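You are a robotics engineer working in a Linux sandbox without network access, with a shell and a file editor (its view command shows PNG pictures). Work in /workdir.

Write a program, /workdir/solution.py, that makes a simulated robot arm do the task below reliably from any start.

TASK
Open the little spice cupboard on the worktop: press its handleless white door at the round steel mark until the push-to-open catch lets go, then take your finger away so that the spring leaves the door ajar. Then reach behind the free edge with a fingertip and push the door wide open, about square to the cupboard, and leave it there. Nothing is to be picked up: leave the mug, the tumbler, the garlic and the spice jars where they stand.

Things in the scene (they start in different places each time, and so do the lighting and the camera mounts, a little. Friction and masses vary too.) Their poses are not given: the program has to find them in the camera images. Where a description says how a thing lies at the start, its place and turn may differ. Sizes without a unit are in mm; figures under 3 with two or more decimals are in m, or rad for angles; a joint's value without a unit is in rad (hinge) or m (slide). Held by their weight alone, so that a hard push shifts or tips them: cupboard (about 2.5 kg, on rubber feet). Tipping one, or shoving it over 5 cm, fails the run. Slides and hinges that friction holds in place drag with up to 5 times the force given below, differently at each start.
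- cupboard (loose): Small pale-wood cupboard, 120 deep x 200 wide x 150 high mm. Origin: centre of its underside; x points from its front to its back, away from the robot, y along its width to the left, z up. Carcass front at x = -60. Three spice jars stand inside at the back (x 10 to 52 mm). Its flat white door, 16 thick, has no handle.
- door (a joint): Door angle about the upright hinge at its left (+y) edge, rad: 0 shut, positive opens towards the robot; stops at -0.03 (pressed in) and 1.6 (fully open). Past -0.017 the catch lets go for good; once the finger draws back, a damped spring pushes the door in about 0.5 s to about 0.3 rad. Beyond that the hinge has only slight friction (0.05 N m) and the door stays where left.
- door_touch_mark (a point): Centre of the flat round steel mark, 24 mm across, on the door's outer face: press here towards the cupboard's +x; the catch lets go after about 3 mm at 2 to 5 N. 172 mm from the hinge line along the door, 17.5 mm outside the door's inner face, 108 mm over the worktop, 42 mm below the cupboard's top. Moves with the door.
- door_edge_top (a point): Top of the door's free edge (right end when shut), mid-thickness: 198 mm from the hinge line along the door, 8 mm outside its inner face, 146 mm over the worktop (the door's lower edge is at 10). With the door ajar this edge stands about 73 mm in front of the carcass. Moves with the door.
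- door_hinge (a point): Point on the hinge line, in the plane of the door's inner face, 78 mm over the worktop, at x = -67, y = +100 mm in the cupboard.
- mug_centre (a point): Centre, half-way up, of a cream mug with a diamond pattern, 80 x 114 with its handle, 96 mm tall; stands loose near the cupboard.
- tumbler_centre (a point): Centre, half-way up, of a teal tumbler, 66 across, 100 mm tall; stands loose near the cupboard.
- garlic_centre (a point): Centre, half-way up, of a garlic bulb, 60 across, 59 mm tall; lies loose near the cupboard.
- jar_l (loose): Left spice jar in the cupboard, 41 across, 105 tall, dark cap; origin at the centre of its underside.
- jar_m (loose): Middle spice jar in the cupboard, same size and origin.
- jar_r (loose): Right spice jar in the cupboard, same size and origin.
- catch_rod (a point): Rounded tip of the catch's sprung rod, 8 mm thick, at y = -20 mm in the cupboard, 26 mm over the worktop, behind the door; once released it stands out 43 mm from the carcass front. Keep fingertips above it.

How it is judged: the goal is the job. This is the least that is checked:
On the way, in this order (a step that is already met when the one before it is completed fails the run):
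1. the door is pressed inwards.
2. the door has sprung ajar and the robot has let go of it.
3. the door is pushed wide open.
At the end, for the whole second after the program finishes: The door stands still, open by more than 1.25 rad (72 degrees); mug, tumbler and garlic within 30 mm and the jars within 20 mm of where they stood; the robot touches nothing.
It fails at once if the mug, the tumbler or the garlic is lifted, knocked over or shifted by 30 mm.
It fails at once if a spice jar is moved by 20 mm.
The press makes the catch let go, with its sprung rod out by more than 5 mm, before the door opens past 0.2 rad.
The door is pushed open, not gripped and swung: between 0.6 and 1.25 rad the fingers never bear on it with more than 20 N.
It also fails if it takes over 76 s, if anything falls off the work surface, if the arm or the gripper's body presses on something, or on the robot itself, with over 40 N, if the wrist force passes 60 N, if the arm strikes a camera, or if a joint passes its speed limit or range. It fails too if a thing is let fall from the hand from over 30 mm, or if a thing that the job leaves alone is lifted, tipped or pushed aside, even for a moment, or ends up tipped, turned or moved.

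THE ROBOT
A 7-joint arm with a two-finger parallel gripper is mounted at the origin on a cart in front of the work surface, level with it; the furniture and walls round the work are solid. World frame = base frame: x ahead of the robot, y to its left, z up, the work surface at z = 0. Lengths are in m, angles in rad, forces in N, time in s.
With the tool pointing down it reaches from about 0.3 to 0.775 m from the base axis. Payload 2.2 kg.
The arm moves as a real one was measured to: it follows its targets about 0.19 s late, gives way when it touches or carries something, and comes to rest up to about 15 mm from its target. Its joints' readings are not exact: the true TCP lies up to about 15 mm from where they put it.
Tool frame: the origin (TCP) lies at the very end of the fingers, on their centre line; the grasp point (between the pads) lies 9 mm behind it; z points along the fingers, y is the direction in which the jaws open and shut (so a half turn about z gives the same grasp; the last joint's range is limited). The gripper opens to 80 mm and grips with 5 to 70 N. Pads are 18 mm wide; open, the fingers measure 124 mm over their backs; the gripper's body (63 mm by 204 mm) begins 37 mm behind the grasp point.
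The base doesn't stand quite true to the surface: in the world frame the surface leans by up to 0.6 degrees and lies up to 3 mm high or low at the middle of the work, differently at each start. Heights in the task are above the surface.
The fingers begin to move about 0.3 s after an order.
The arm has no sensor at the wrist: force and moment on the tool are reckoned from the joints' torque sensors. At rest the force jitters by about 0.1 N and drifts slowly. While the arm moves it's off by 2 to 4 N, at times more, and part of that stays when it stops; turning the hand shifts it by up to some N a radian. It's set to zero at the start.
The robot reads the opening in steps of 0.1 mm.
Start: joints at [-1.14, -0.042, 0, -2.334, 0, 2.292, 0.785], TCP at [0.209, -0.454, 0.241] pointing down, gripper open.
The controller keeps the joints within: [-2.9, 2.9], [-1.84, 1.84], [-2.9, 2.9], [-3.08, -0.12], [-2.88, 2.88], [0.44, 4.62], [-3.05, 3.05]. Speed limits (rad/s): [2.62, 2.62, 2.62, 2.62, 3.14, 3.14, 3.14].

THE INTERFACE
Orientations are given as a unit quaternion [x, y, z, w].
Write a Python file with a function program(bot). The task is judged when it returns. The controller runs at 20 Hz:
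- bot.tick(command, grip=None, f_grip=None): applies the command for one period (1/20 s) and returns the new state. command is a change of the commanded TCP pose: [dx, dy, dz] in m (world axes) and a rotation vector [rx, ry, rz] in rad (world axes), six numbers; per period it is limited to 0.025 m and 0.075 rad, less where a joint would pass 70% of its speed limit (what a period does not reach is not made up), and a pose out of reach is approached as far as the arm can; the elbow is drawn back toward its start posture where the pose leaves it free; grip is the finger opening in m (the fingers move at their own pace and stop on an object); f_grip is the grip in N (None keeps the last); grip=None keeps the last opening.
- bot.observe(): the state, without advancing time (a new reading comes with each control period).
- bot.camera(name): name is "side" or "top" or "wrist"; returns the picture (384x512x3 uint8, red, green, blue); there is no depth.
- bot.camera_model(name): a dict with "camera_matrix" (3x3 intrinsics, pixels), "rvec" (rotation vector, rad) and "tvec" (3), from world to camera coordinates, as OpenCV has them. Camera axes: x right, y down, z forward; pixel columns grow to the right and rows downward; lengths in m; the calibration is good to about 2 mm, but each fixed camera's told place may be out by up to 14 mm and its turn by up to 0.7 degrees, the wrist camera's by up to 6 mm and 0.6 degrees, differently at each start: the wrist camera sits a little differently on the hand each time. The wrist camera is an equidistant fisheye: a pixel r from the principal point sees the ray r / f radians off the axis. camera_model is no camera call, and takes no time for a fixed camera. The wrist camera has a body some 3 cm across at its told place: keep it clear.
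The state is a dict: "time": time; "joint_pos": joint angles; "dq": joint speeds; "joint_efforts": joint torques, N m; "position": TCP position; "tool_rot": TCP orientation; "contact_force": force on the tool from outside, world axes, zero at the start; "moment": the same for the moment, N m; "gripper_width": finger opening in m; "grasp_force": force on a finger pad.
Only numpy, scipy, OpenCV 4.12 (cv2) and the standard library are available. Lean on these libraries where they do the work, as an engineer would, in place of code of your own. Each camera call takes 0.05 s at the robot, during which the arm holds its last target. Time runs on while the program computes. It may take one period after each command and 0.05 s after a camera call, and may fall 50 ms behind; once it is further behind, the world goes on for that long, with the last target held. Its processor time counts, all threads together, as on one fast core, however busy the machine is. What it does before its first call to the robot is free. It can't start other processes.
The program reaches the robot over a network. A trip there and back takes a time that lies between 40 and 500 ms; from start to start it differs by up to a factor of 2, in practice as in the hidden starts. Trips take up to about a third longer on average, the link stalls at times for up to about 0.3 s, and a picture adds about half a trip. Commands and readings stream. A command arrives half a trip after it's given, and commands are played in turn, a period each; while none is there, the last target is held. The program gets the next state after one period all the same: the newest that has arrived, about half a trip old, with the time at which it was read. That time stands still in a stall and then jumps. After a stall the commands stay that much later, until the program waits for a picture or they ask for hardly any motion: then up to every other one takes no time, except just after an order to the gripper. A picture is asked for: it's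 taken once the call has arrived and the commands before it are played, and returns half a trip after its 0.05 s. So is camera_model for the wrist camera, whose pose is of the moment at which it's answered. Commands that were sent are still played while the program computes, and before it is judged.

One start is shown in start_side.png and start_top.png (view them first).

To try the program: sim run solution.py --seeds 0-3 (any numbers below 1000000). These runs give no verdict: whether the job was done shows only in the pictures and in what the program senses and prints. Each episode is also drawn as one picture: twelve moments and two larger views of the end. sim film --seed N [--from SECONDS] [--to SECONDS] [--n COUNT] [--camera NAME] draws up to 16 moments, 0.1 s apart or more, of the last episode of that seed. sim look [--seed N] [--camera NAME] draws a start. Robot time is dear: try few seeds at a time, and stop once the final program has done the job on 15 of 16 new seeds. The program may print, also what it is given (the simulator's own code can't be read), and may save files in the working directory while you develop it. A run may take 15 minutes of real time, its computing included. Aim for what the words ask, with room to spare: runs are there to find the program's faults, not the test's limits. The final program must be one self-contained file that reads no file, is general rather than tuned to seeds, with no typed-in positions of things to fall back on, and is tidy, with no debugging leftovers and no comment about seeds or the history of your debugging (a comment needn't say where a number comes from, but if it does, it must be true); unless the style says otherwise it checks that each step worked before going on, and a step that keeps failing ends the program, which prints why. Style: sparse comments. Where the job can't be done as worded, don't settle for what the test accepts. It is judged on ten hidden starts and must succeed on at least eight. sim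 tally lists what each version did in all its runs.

```bash
cd /workdir; ls -la; sim --help; nproc; python3 -V
```

View /workdir/start_side.png

View /workdir/start_top.png

```text
total 596
drwxr-xr-x  3 agent agent   4096 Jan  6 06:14 .
drwxr-xr-x 23 root  root    4096 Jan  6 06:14 ..
drwxr-xr-x  2 agent agent   4096 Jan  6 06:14 pics
-rw-r--r--  1 agent agent 292431 Jan  1  1970 start_side.png
-rw-r--r--  1 agent agent 302540 Jan  1  1970 start_top.png
usage: sim [-h] {run,look,film,tally} ...

positional arguments:
  {run,look,film,tally}

options:
  -h, --help            show this help message and exit
4
Python 3.13.15
```

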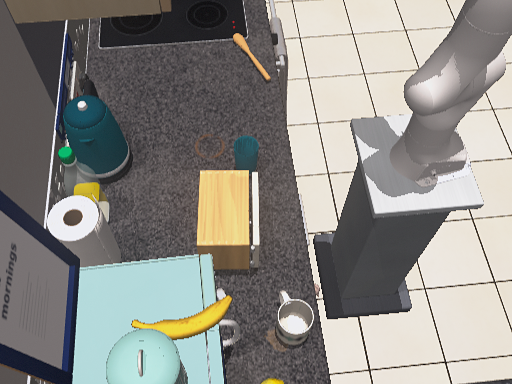

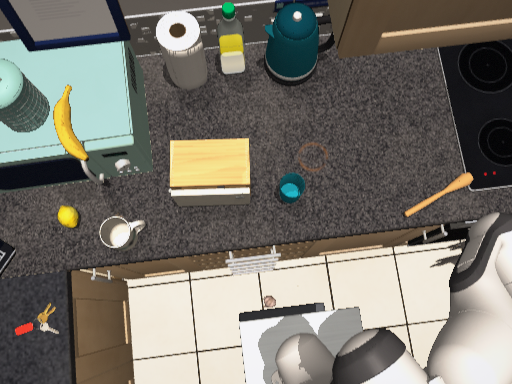

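```bash
cd /workdir; for c in run look film tally; do sim $c -h; done; for s in 0 1 2 3 4 5; do sim look --seed $s; done; ls pics
```

```text
usage: sim run [-h] [--seeds SEEDS] [--film] program

positional arguments:
  program

options:
  -h, --help     show this help message and exit
  --seeds SEEDS
  --film
usage: sim look [-h] [--seed SEED] [--camera CAMERA]

options:
  -h, --help       show this help message and exit
  --seed SEED
  --camera CAMERA
usage: sim film [-h] [--seed SEED] [--from START] [--to STOP] [--n N]
                [--camera CAMERA]

options:
  -h, --help       show this help message and exit
  --seed SEED
  --from START
  --to STOP
  --n N
  --camera CAMERA
usage: sim tally [-h] [program]

positional arguments:
  program

options:
  -h, --help  show this help message and exit
picture: /workdir/pics/look_1.png
picture: /workdir/pics/look_2.png
picture: /workdir/pics/look_3.png
picture: /workdir/pics/look_4.png
picture: /workdir/pics/look_5.png
picture: /workdir/pics/look_6.png
look_1.png
look_2.png
look_3.png
look_4.png
look_5.png
look_6.png
```

```bash
cd /workdir; python3 -c "
import cv2,numpy as np
ims=[cv2.imread(f'pics/look_{i}.png') for i in range(1,7)]
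print(ims[0].shape)
cv2.imwrite('m.png',np.vstack([np.hstack(ims[i:i+2]) for i in (0,2,4)]))"
```

View /workdir/m.png

```text
(384, 512, 3)
```

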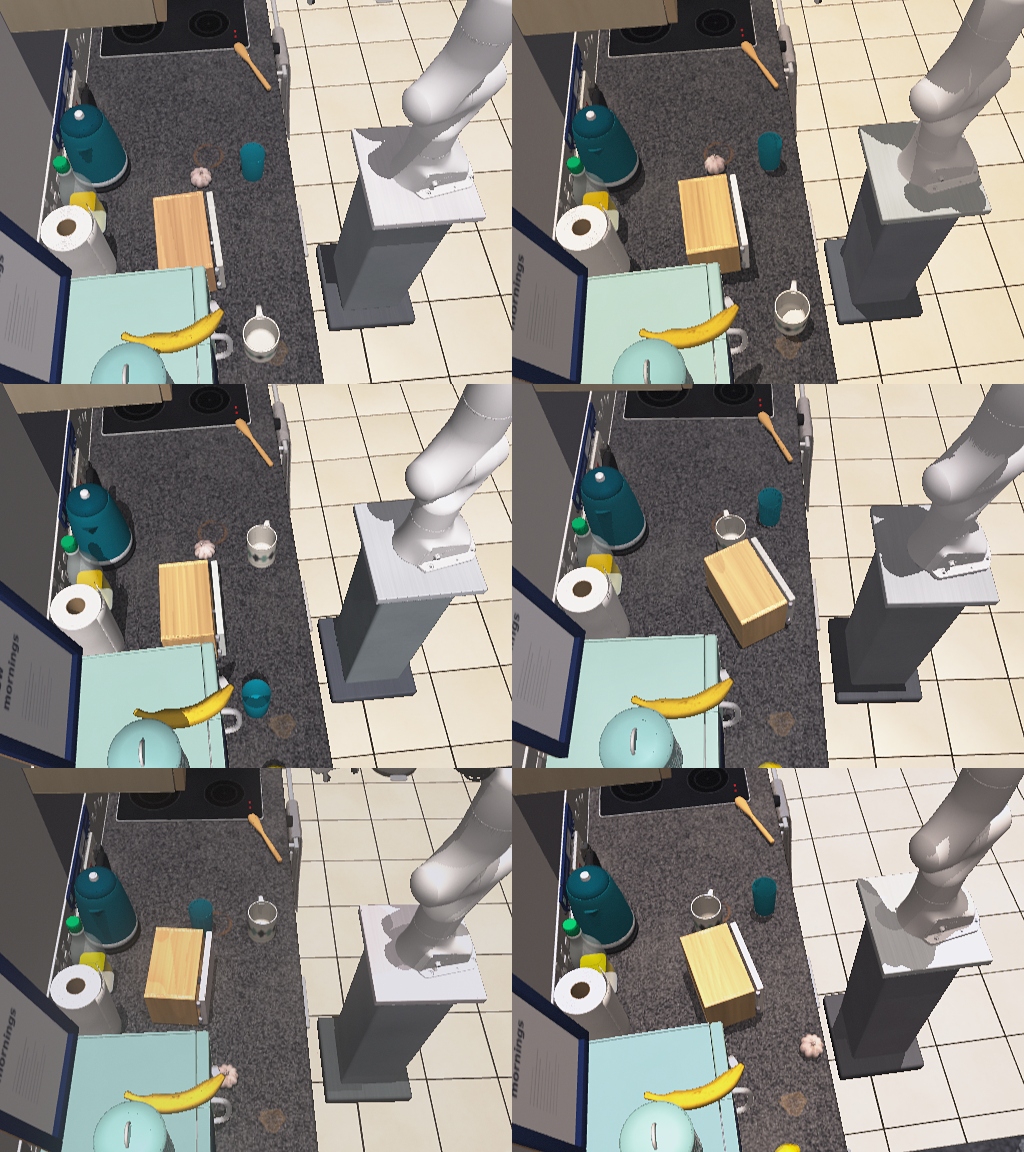

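```bash
cd /workdir; for s in 0 1 2 3 4 5 6 7 8 9 10; do sim look --seed $s --camera top; done; sim look --seed 0 --camera wrist;  python3 -c "
import cv2,numpy as np
ims=[cv2.imread(f'pics/look_{i}.png') for i in range(7,19)]
cv2.imwrite('m.png',np.vstack([np.hstack(ims[i:i+3]) for i in (0,3,6,9)]))"
```

View /workdir/m.png

```text
picture: /workdir/pics/look_7.png
picture: /workdir/pics/look_8.png
picture: /workdir/pics/look_9.png
picture: /workdir/pics/look_10.png
picture: /workdir/pics/look_11.png
picture: /workdir/pics/look_12.png
picture: /workdir/pics/look_13.png
picture: /workdir/pics/look_14.png
picture: /workdir/pics/look_15.png
picture: /workdir/pics/look_16.png
picture: /workdir/pics/look_17.png
picture: /workdir/pics/look_18.png
```

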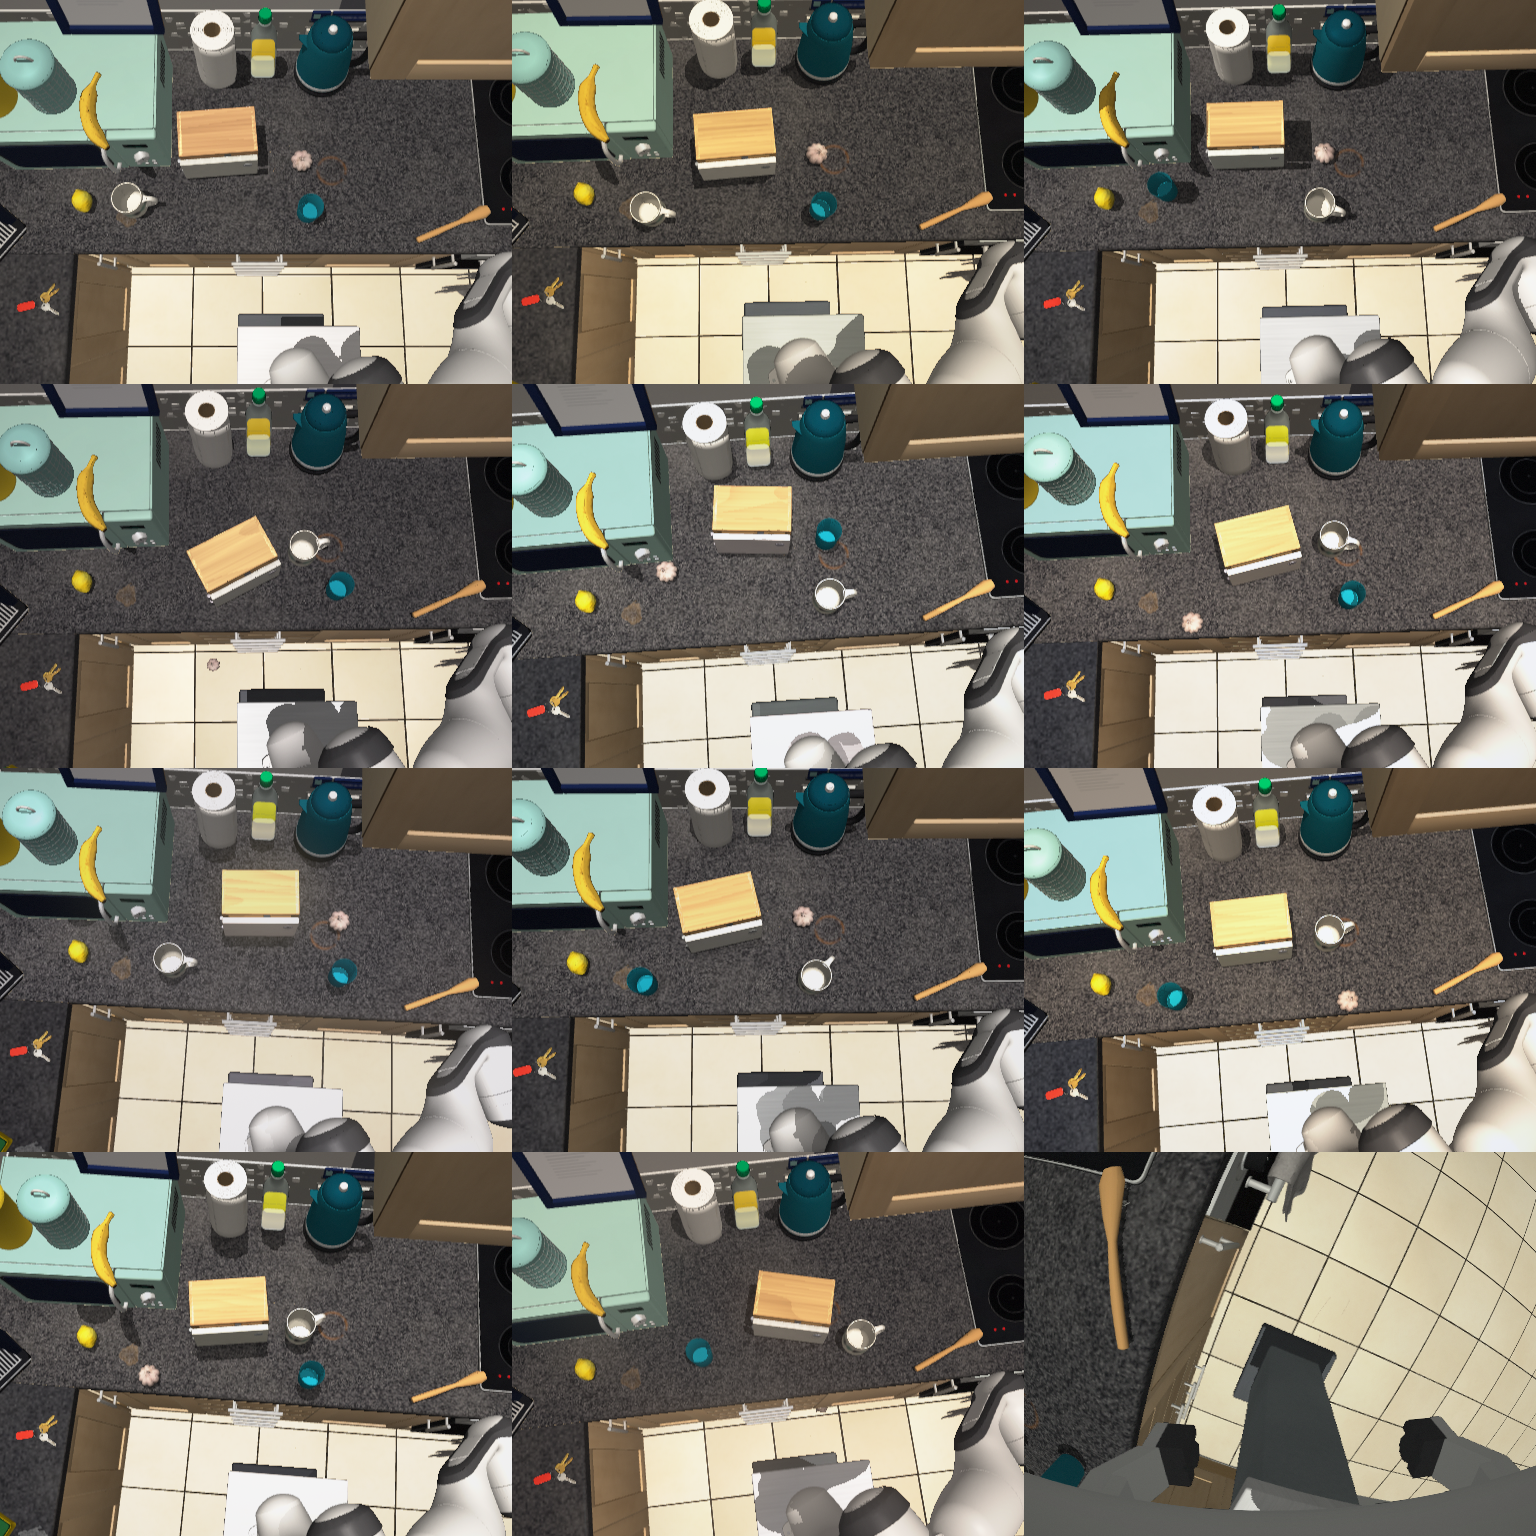

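```bash
cd /workdir; mkdir -p d; cat > probe.py <<'E'
import numpy as np, cv2, pickle, time
from scipy.spatial.transform import Rotation as R
np.set_printoptions(precision=4,suppress=True,linewidth=160)
def program(bot):
    s=bot.observe(); print(s)
    D={'s0':s,'shots':[],'log':[]}
    def shot(n):
        t=bot.observe()['time']
        im=bot.camera(n); m=bot.camera_model(n); s=bot.observe()
        Rc=cv2.Rodrigues(np.array(m['rvec'],float))[0]; c=-Rc.T@np.ravel(m['tvec'])
        Rt=R.from_quat(s['tool_rot']).as_matrix()
        print(n,t,s['time'],np.array(m['camera_matrix']).ravel(),c,Rc[2])
        if n=='wrist': print('in tool',Rt.T@(c-s['position']),(Rt.T@Rc.T).ravel())
        D['shots'].append((n,im,m,s))
    for n in('top','side','wrist'): shot(n)
    p=np.array(s['position']); r=R.from_quat(s['tool_rot']); print(r.as_matrix())
    def go(p1,r1,T):
        nonlocal p,r
        n=int(T*20); p0=p; r0=r; w=(r1*r0.inv()).as_rotvec()
        for i in range(1,n+25):
            u=min(i/n,1); u=u*u*(3-2*u)
            pn=p0+(np.array(p1)-p0)*u; rn=R.from_rotvec(w*u)*r0
            s=bot.tick(np.r_[pn-p,(rn*r.inv()).as_rotvec()],grip=0.0); p,r=pn,rn
            D['log'].append((p,r.as_quat(),s))
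        print('at',s['time'],s['position']-p,(R.from_quat(s['tool_rot'])*r.inv()).as_rotvec(),s['contact_force'],s['joint_pos'])
    down=R.from_matrix(np.diag([1.,-1,-1]))
    go([0.38,-0.15,0.30],down,2.5)
    go([0.38,0.0,0.25],down,1.5); shot('wrist'); shot('top'); shot('side')
    go([0.38,0.0,0.22],R.from_rotvec([0,-0.6,0])*down,1.5); shot('wrist'); shot('top');shot('side')
    pickle.dump(D,open('d/probe.pkl','wb'))
E
sim run probe.py --seeds 0; python3 -c "
import cv2,numpy as np,pickle
D=pickle.load(open('d/probe.pkl','rb'))
ims=[s[1][...,::-1] for s in D['shots'][3:]]
cv2.imwrite('m.png',np.vstack([np.hstack(ims[i:i+3]) for i in (0,3)]))"
```

View /workdir/m.png

```text
seed 0: ran (14.56 s)
  peaks (forces smoothed over 0.04 s; joint_speed as a share of its limit): {'wrist_N': 2.0, 'joint_speed': 0.56}
  printed:
    {'time': 0.0, 'joint_pos': array([-1.1401, -0.0426,  0.0001, -2.3365, -0.    ,  2.2924,  0.7854]), 'dq': array([-0.0019, -0.0019, -0.0014, -0.0003,  0.0009,  0.0025,  0.0004]), 'joint_efforts': array([ -0.0881, -26.6875,  -0.0859,  20.9541,   0.4648,   2.3312,   0.0347]), 'position': array([ 0.2084, -0.4535,  0.2406]), 'tool_rot': array([ 0.8419, -0.5396, -0.0007, -0.0004]), 'contact_force': array([0., 0., 0.]), 'moment': array([-0.0036, -0.0023, -0.0054]), 'grasp_force': 0.0, 'gripper_width': 0.080514}
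    top 0.0 0.2667 [516.3831   0.     251.48     0.     516.3831 191.0218   0.       0.       1.    ] [0.2175 0.1162 1.4003] [ 0.2103  0.0029 -0.9776]
    side 0.2667 0.6583 [536.1275   0.     247.482    0.     536.1275 187.9291   0.       0.       1.    ] [0.5228 0.7734 1.2391] [-0.0433 -0.5138 -0.8568]
    wrist 0.6583 1.2833 [297.3186   0.     252.0898   0.     297.3186 187.1875   0.       0.       1.    ] [ 0.2426 -0.5106  0.332 ] [-0.1299  0.2795 -0.9513]
    in tool [ 0.066  -0.0072 -0.0915] [ 0.0002 -0.9518 -0.3067  1.     -0.0003  0.0014 -0.0014 -0.3067  0.9518]
    [[ 0.4176 -0.9086 -0.0007]
     [-0.9086 -0.4176  0.0014]
     [-0.0016  0.     -1.    ]]
    at 4.9833 [ 0.001  -0.0006 -0.0053] [-0.0042 -0.0104 -0.0092] [-4.8945 -2.0933 -1.6008] [-0.5333 -0.4025  0.1513 -2.5535  0.0714  2.1653  0.3614]
    at 7.6833 [-0.0018 -0.0007  0.0004] [0.0075 0.0177 0.0064] [-3.6445 -1.6713 -0.9692] [-0.1864 -0.4244  0.1846 -2.6872  0.1063  2.2486  0.6928]
    wrist 7.6833 8.3167 [297.3186   0.     252.0898   0.     297.3186 187.1875   0.       0.       1.    ] [0.4454 0.0064 0.341 ] [-0.323   0.0044 -0.9464]
    in tool [ 0.066  -0.0072 -0.0915] [ 0.0002 -0.9518 -0.3067  1.     -0.0003  0.0014 -0.0014 -0.3067  0.9518]
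    top 8.3167 8.6833 [516.3831   0.     251.48     0.     516.3831 191.0218   0.       0.       1.    ] [0.2175 0.1162 1.4003] [ 0.2103  0.0029 -0.9776]
    side 8.6833 9.05 [536.1275   0.     247.482    0.     536.1275 187.9291   0.       0.       1.    ] [0.5228 0.7734 1.2391] [-0.0433 -0.5138 -0.8568]
    at 11.7667 [0.0009 0.0001 0.0007] [0.0114 0.0306 0.0026] [-4.3443 -1.5828 -2.5718] [ 0.0348 -0.4628  0.1566 -3.0698  0.646   3.182   0.3289]
    wrist 11.7667 12.3833 [297.3186   0.     252.0898   0.     297.3186 187.1875   0.       0.       1.    ] [0.3871 0.0061 0.3334] [ 0.2548  0.0103 -0.9669]
    in tool [ 0.066  -0.0072 -0.0915] [ 0.0002 -0.9518 -0.3067  1.     -0.0003  0.0014 -0.0014 -0.3067  0.9518]
    top 12.3833 12.7667 [516.3831   0.     251.48     0.     516.3831 191.0218   0.       0.       1.    ] [0.2175 0.1162 1.4003] [ 0.2103  0.0029 -0.9776]
    side 12.7667 13.15 [536.1275   0.     247.482    0.     536.1275 187.9291   0.       0.       1.    ] [0.5228 0.7734 1.2391] [-0.0433 -0.5138 -0.8568]
seed 0 drawn, picture: /workdir/pics/film_1_0.png
1 run
```

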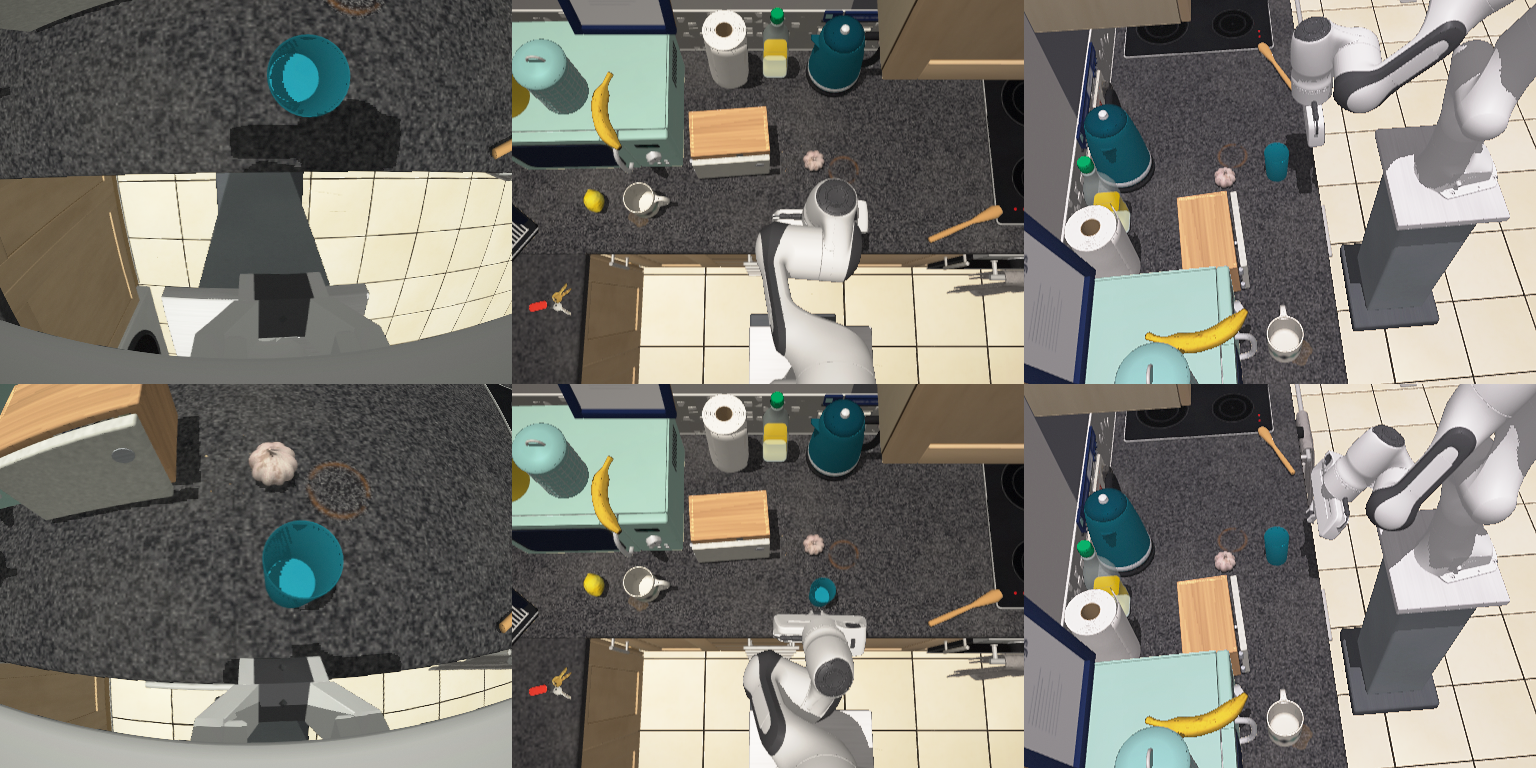

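```bash
cd /workdir; cat > kin.py <<'E'
import numpy as np
from scipy.spatial.transform import Rotation as R
DH=[(0,.333,0),(0,0,-1),(0,.316,1),(.0825,0,1),(-.0825,.384,-1),(0,0,1),(.088,0,1)]
def fk(q,L=0.2194):
    T=np.eye(4);Z=[];P=[]
    for (a,d,al),t in zip(DH,q):
        al*=np.pi/2;ca,sa,c,s=np.cos(al),np.sin(al),np.cos(t),np.sin(t)
        T=T@np.array([[c,-s,0,a],[s*ca,c*ca,-sa,-d*sa],[s*sa,c*sa,ca,d*ca],[0,0,0,1]]);Z.append(T[:3,2]);P.append(T[:3,3])
    E=np.eye(4);E[:3,:3]=R.from_rotvec([0,0,-np.pi/4]).as_matrix();E[2,3]=L
    T=T@E
    J=np.array([np.r_[np.cross(z,T[:3,3]-p),z] for z,p in zip(Z,P)]).T
    return T,J
Q0=np.array([-1.14,-0.042,0,-2.334,0,2.292,0.785])
def ik(p,r,q):
    q=q.copy()
    for i in range(100):
        T,J=fk(q);e=np.r_[p-T[:3,3],(r*R.from_matrix(T[:3,:3]).inv()).as_rotvec()]
        Ji=np.linalg.pinv(J);dq=Ji@e+(np.eye(7)-Ji@J)@(Q0-q)*.1
        q+=dq*min(1,.2/np.abs(dq).max())
    return q
E
python3 -c "
import cv2,numpy as np,pickle
from kin import *
np.set_printoptions(precision=3,suppress=True,linewidth=160)
D=pickle.load(open('d/probe.pkl','rb'))
for s in D['shots'][::3]: print(fk(s[3]['joint_pos'])[0][:3,3]-s[3]['position'])
m=D['shots'][0][2];K=np.array(m['camera_matrix']);Rc=cv2.Rodrigues(np.array(m['rvec']))[0];c=-Rc.T@np.ravel(m['tvec'])
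for i in range(7,18):
    im=cv2.imread(f'pics/look_{i}.png');h=cv2.cvtColor(im,cv2.COLOR_BGR2HSV)
    k=cv2.inRange(h,(8,60,150),(32,190,255));k=cv2.morphologyEx(k,cv2.MORPH_OPEN,np.ones((5,5),np.uint8))
    for C in cv2.findContours(k,0,1)[0]:
        if cv2.contourArea(C)<800: continue
        d=np.c_[C[:,0],np.ones(len(C))]@np.linalg.inv(K).T@Rc;P=c+d*((.15-c[2])/d[:,2:])
        r=cv2.minAreaRect(P[:,:2].astype('f')*1000);x,y=C[:,0].mean(0).astype(int);print(i-7,np.array([*r[0],*r[1],r[2]]),h[y,x])
down=R.from_matrix(np.diag([1.,-1,-1]))
for x,y in((.45,.05),(.5,.1),(.55,.1),(.6,.1)):
  for t in(0,.4,.6,.8):
    print(x,y,t,ik(np.array([x,y,.108]),R.from_rotvec([0,-t,0])*down,np.array([0,0,0,-2.3,0,2.3,.78])))
for p,qq,s in D['log'][::4]: print(round(s['time'],2),p,s['position']-p,s['contact_force'])
"
```

```text
[-0.  0. -0.]
[-0.  0. -0.]
[ 0.  0. -0.]
0 [643.916 207.586 120.872 199.772   3.649] [ 15 122 223]
1 [638.072 193.818 123.371 201.824   4.585] [ 19 132 240]
2 [664.08  196.792 119.059 196.681   1.412] [ 22 113 249]
3 [543.514 169.271 119.729 198.466  27.676] [ 18 111 240]
4 [662.201 147.961 199.849 121.145  88.313] [ 22 107 244]
5 [589.13  166.433 118.074 195.225  14.075] [ 28  84 245]
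6 [658.804 100.423 187.56  123.235  89.314] [ 21  99 234]
6 [731.819 535.52  184.89   53.632   9.171] [ 22 187 202]
7 [637.559 237.633 124.278 203.379  12.383] [ 18 123 240]
8 [589.852 182.808 119.952 197.312   6.526] [ 27  94 244]
9 [597.488 178.593 118.689 196.366   3.211] [ 25  92 246]
10 [604.96   41.922 195.748 118.984  82.041] [ 17 127 237]
10 [654.95  576.552 200.078  58.184  15.347] [ 21 180 193]
0.45 0.05 0 [-0.475  0.152  0.558 -2.556 -0.18   2.679  1.025]
0.45 0.05 0.4 [ 0.306  0.152 -0.058 -2.766  0.493  3.328  0.533]
0.45 0.05 0.6 [-0.175  0.275  0.416 -2.829  0.409  3.718  0.563]
0.45 0.05 0.8 [-0.197  0.454  0.413 -2.841  0.308  4.1    0.6  ]
0.5 0.1 0 [-0.322  0.288  0.496 -2.36  -0.266  2.6    1.171]
0.5 0.1 0.4 [ 0.638  0.26  -0.401 -2.609  0.038  3.236  1.016]
0.5 0.1 0.6 [ 0.123  0.346  0.262 -2.624  0.638  3.623  0.465]
0.5 0.1 0.8 [-0.003  0.49   0.369 -2.656  0.479  3.986  0.558]
0.55 0.1 0 [-0.263  0.397  0.434 -2.183 -0.286  2.527  1.163]
0.55 0.1 0.4 [ 0.378  0.333 -0.228 -2.441 -0.292  3.16   1.255]
0.55 0.1 0.6 [ 0.284  0.403  0.051 -2.481  0.577  3.516  0.506]
0.55 0.1 0.8 [ 0.037  0.526  0.299 -2.511  0.479  3.883  0.521]
0.6 0.1 0 [-0.207  0.507  0.383 -1.992 -0.288  2.448  1.14 ]
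0.6 0.1 0.4 [ 0.18   0.42  -0.059 -2.263 -0.408  3.073  1.318]
0.6 0.1 0.6 [ 0.409  0.477 -0.147 -2.344  0.382  3.412  0.685]
0.6 0.1 0.8 [ 0.1    0.574  0.209 -2.357  0.478  3.777  0.503]
1.32 [ 0.209 -0.453  0.241] [-0. -0. -0.] [ 0.016 -0.141 -0.044]
1.53 [ 0.213 -0.445  0.242] [-0.005 -0.009 -0.002] [ 0.035 -0.119  0.023]
1.73 [ 0.223 -0.428  0.246] [-0.015 -0.026 -0.005] [ 0.002 -0.225 -0.04 ]
1.93 [ 0.237 -0.403  0.251] [-0.025 -0.048 -0.012] [-0.224 -0.538 -0.9  ]
2.13 [ 0.254 -0.372  0.257] [-0.031 -0.065 -0.018] [-1.529 -0.31  -2.028]
2.33 [ 0.274 -0.338  0.263] [-0.035 -0.077 -0.02 ] [-1.477 -0.775 -1.53 ]
2.53 [ 0.294 -0.302  0.27 ] [-0.037 -0.083 -0.02 ] [-2.794 -0.753 -0.098]
2.73 [ 0.315 -0.266  0.277] [-0.039 -0.087 -0.02 ] [-2.91  -1.053 -1.239]
2.93 [ 0.334 -0.231  0.284] [-0.037 -0.082 -0.019] [-1.952  0.019 -0.587]
3.12 [ 0.351 -0.201  0.29 ] [-0.035 -0.077 -0.018] [-3.461 -1.872 -1.689]
3.33 [ 0.365 -0.176  0.295] [-0.03  -0.067 -0.015] [-3.949 -1.212 -0.878]
3.53 [ 0.375 -0.158  0.298] [-0.022 -0.051 -0.012] [-4.404 -0.389 -1.104]
3.73 [ 0.38 -0.15  0.3 ] [-0.014 -0.033 -0.01 ] [-4.074 -1.073 -1.676]
3.92 [ 0.38 -0.15  0.3 ] [-0.006 -0.016 -0.009] [-4.75  -1.1   -0.879]
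4.13 [ 0.38 -0.15  0.3 ] [-0.001 -0.004 -0.007] [-4.174 -2.016 -0.553]
4.33 [ 0.38 -0.15  0.3 ] [ 0.001 -0.002 -0.006] [-4.289 -1.723 -1.235]
4.52 [ 0.38 -0.15  0.3 ] [ 0.001 -0.002 -0.006] [-4.374 -2.051 -1.183]
4.73 [ 0.38 -0.15  0.3 ] [ 0.001 -0.001 -0.006] [-4.655 -1.958 -1.011]
4.93 [ 0.38 -0.15  0.3 ] [ 0.001 -0.001 -0.005] [-4.708 -1.816 -1.48 ]
5.13 [ 0.38  -0.146  0.299] [ 0.001 -0.004 -0.004] [-5.007 -2.245 -1.343]
5.33 [ 0.38  -0.129  0.293] [ 0.001 -0.021  0.002] [-5.124 -2.334 -1.318]
5.51 [ 0.38  -0.104  0.285] [ 0.002 -0.044  0.01 ] [-4.935 -3.007 -1.31 ]
5.73 [ 0.38  -0.075  0.275] [ 0.003 -0.061  0.016] [-3.752 -3.331  0.823]
5.93 [ 0.38  -0.046  0.265] [ 0.002 -0.067  0.018] [-4.031 -2.931 -0.591]
6.13 [ 0.38  -0.021  0.257] [ 0.001 -0.063  0.017] [-4.732 -2.875 -0.801]
6.33 [ 0.38  -0.004  0.251] [ 0.001 -0.05   0.014] [-4.526 -1.355  0.113]
6.53 [0.38 0.   0.25] [ 0.    -0.029  0.007] [-4.295 -2.518 -0.564]
6.72 [0.38 0.   0.25] [-0.001 -0.012  0.002] [-4.3   -0.971 -0.684]
6.93 [0.38 0.   0.25] [-0.002 -0.004 -0.   ] [-4.858 -1.264 -0.197]
7.13 [0.38 0.   0.25] [-0.002 -0.002 -0.   ] [-5.278 -1.582 -0.391]
7.33 [0.38 0.   0.25] [-0.002 -0.002  0.   ] [-4.644 -1.964 -0.841]
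7.53 [0.38 0.   0.25] [-0.002 -0.001  0.   ] [-3.787 -1.956 -0.843]
9.12 [0.38 0.   0.25] [-0.002 -0.001  0.001] [-3.42  -1.474 -0.76 ]
9.31 [0.38  0.    0.248] [-0.002 -0.001  0.003] [-3.376 -1.604 -0.797]
9.45 [0.38  0.    0.244] [-0.002 -0.001  0.007] [-3.763 -1.554 -0.743]
9.71 [0.38  0.    0.238] [ 0.002 -0.001  0.009] [-4.854 -2.511 -0.15 ]
9.92 [0.38  0.    0.232] [ 0.004 -0.002  0.01 ] [-4.336 -1.751  1.903]
10.12 [0.38  0.    0.226] [ 0.006 -0.003  0.01 ] [-3.474 -0.18   0.199]
10.32 [0.38  0.    0.222] [ 0.005 -0.003  0.008] [-3.738 -1.813 -0.015]
10.52 [0.38 0.   0.22] [ 0.003 -0.002  0.005] [-3.935 -0.687 -1.307]
10.71 [0.38 0.   0.22] [-0.    -0.001  0.002] [-3.133 -1.401 -0.867]
10.91 [0.38 0.   0.22] [ 0.001 -0.001  0.004] [-3.772 -0.986 -1.568]
11.12 [0.38 0.   0.22] [0.001 0.001 0.001] [-4.065 -1.715 -2.414]
11.31 [0.38 0.   0.22] [0.001 0.    0.001] [-4.309 -1.602 -2.558]
11.52 [0.38 0.   0.22] [0.001 0.    0.001] [-4.373 -1.533 -2.508]
11.72 [0.38 0.   0.22] [0.001 0.    0.001] [-4.368 -1.504 -2.578]
```

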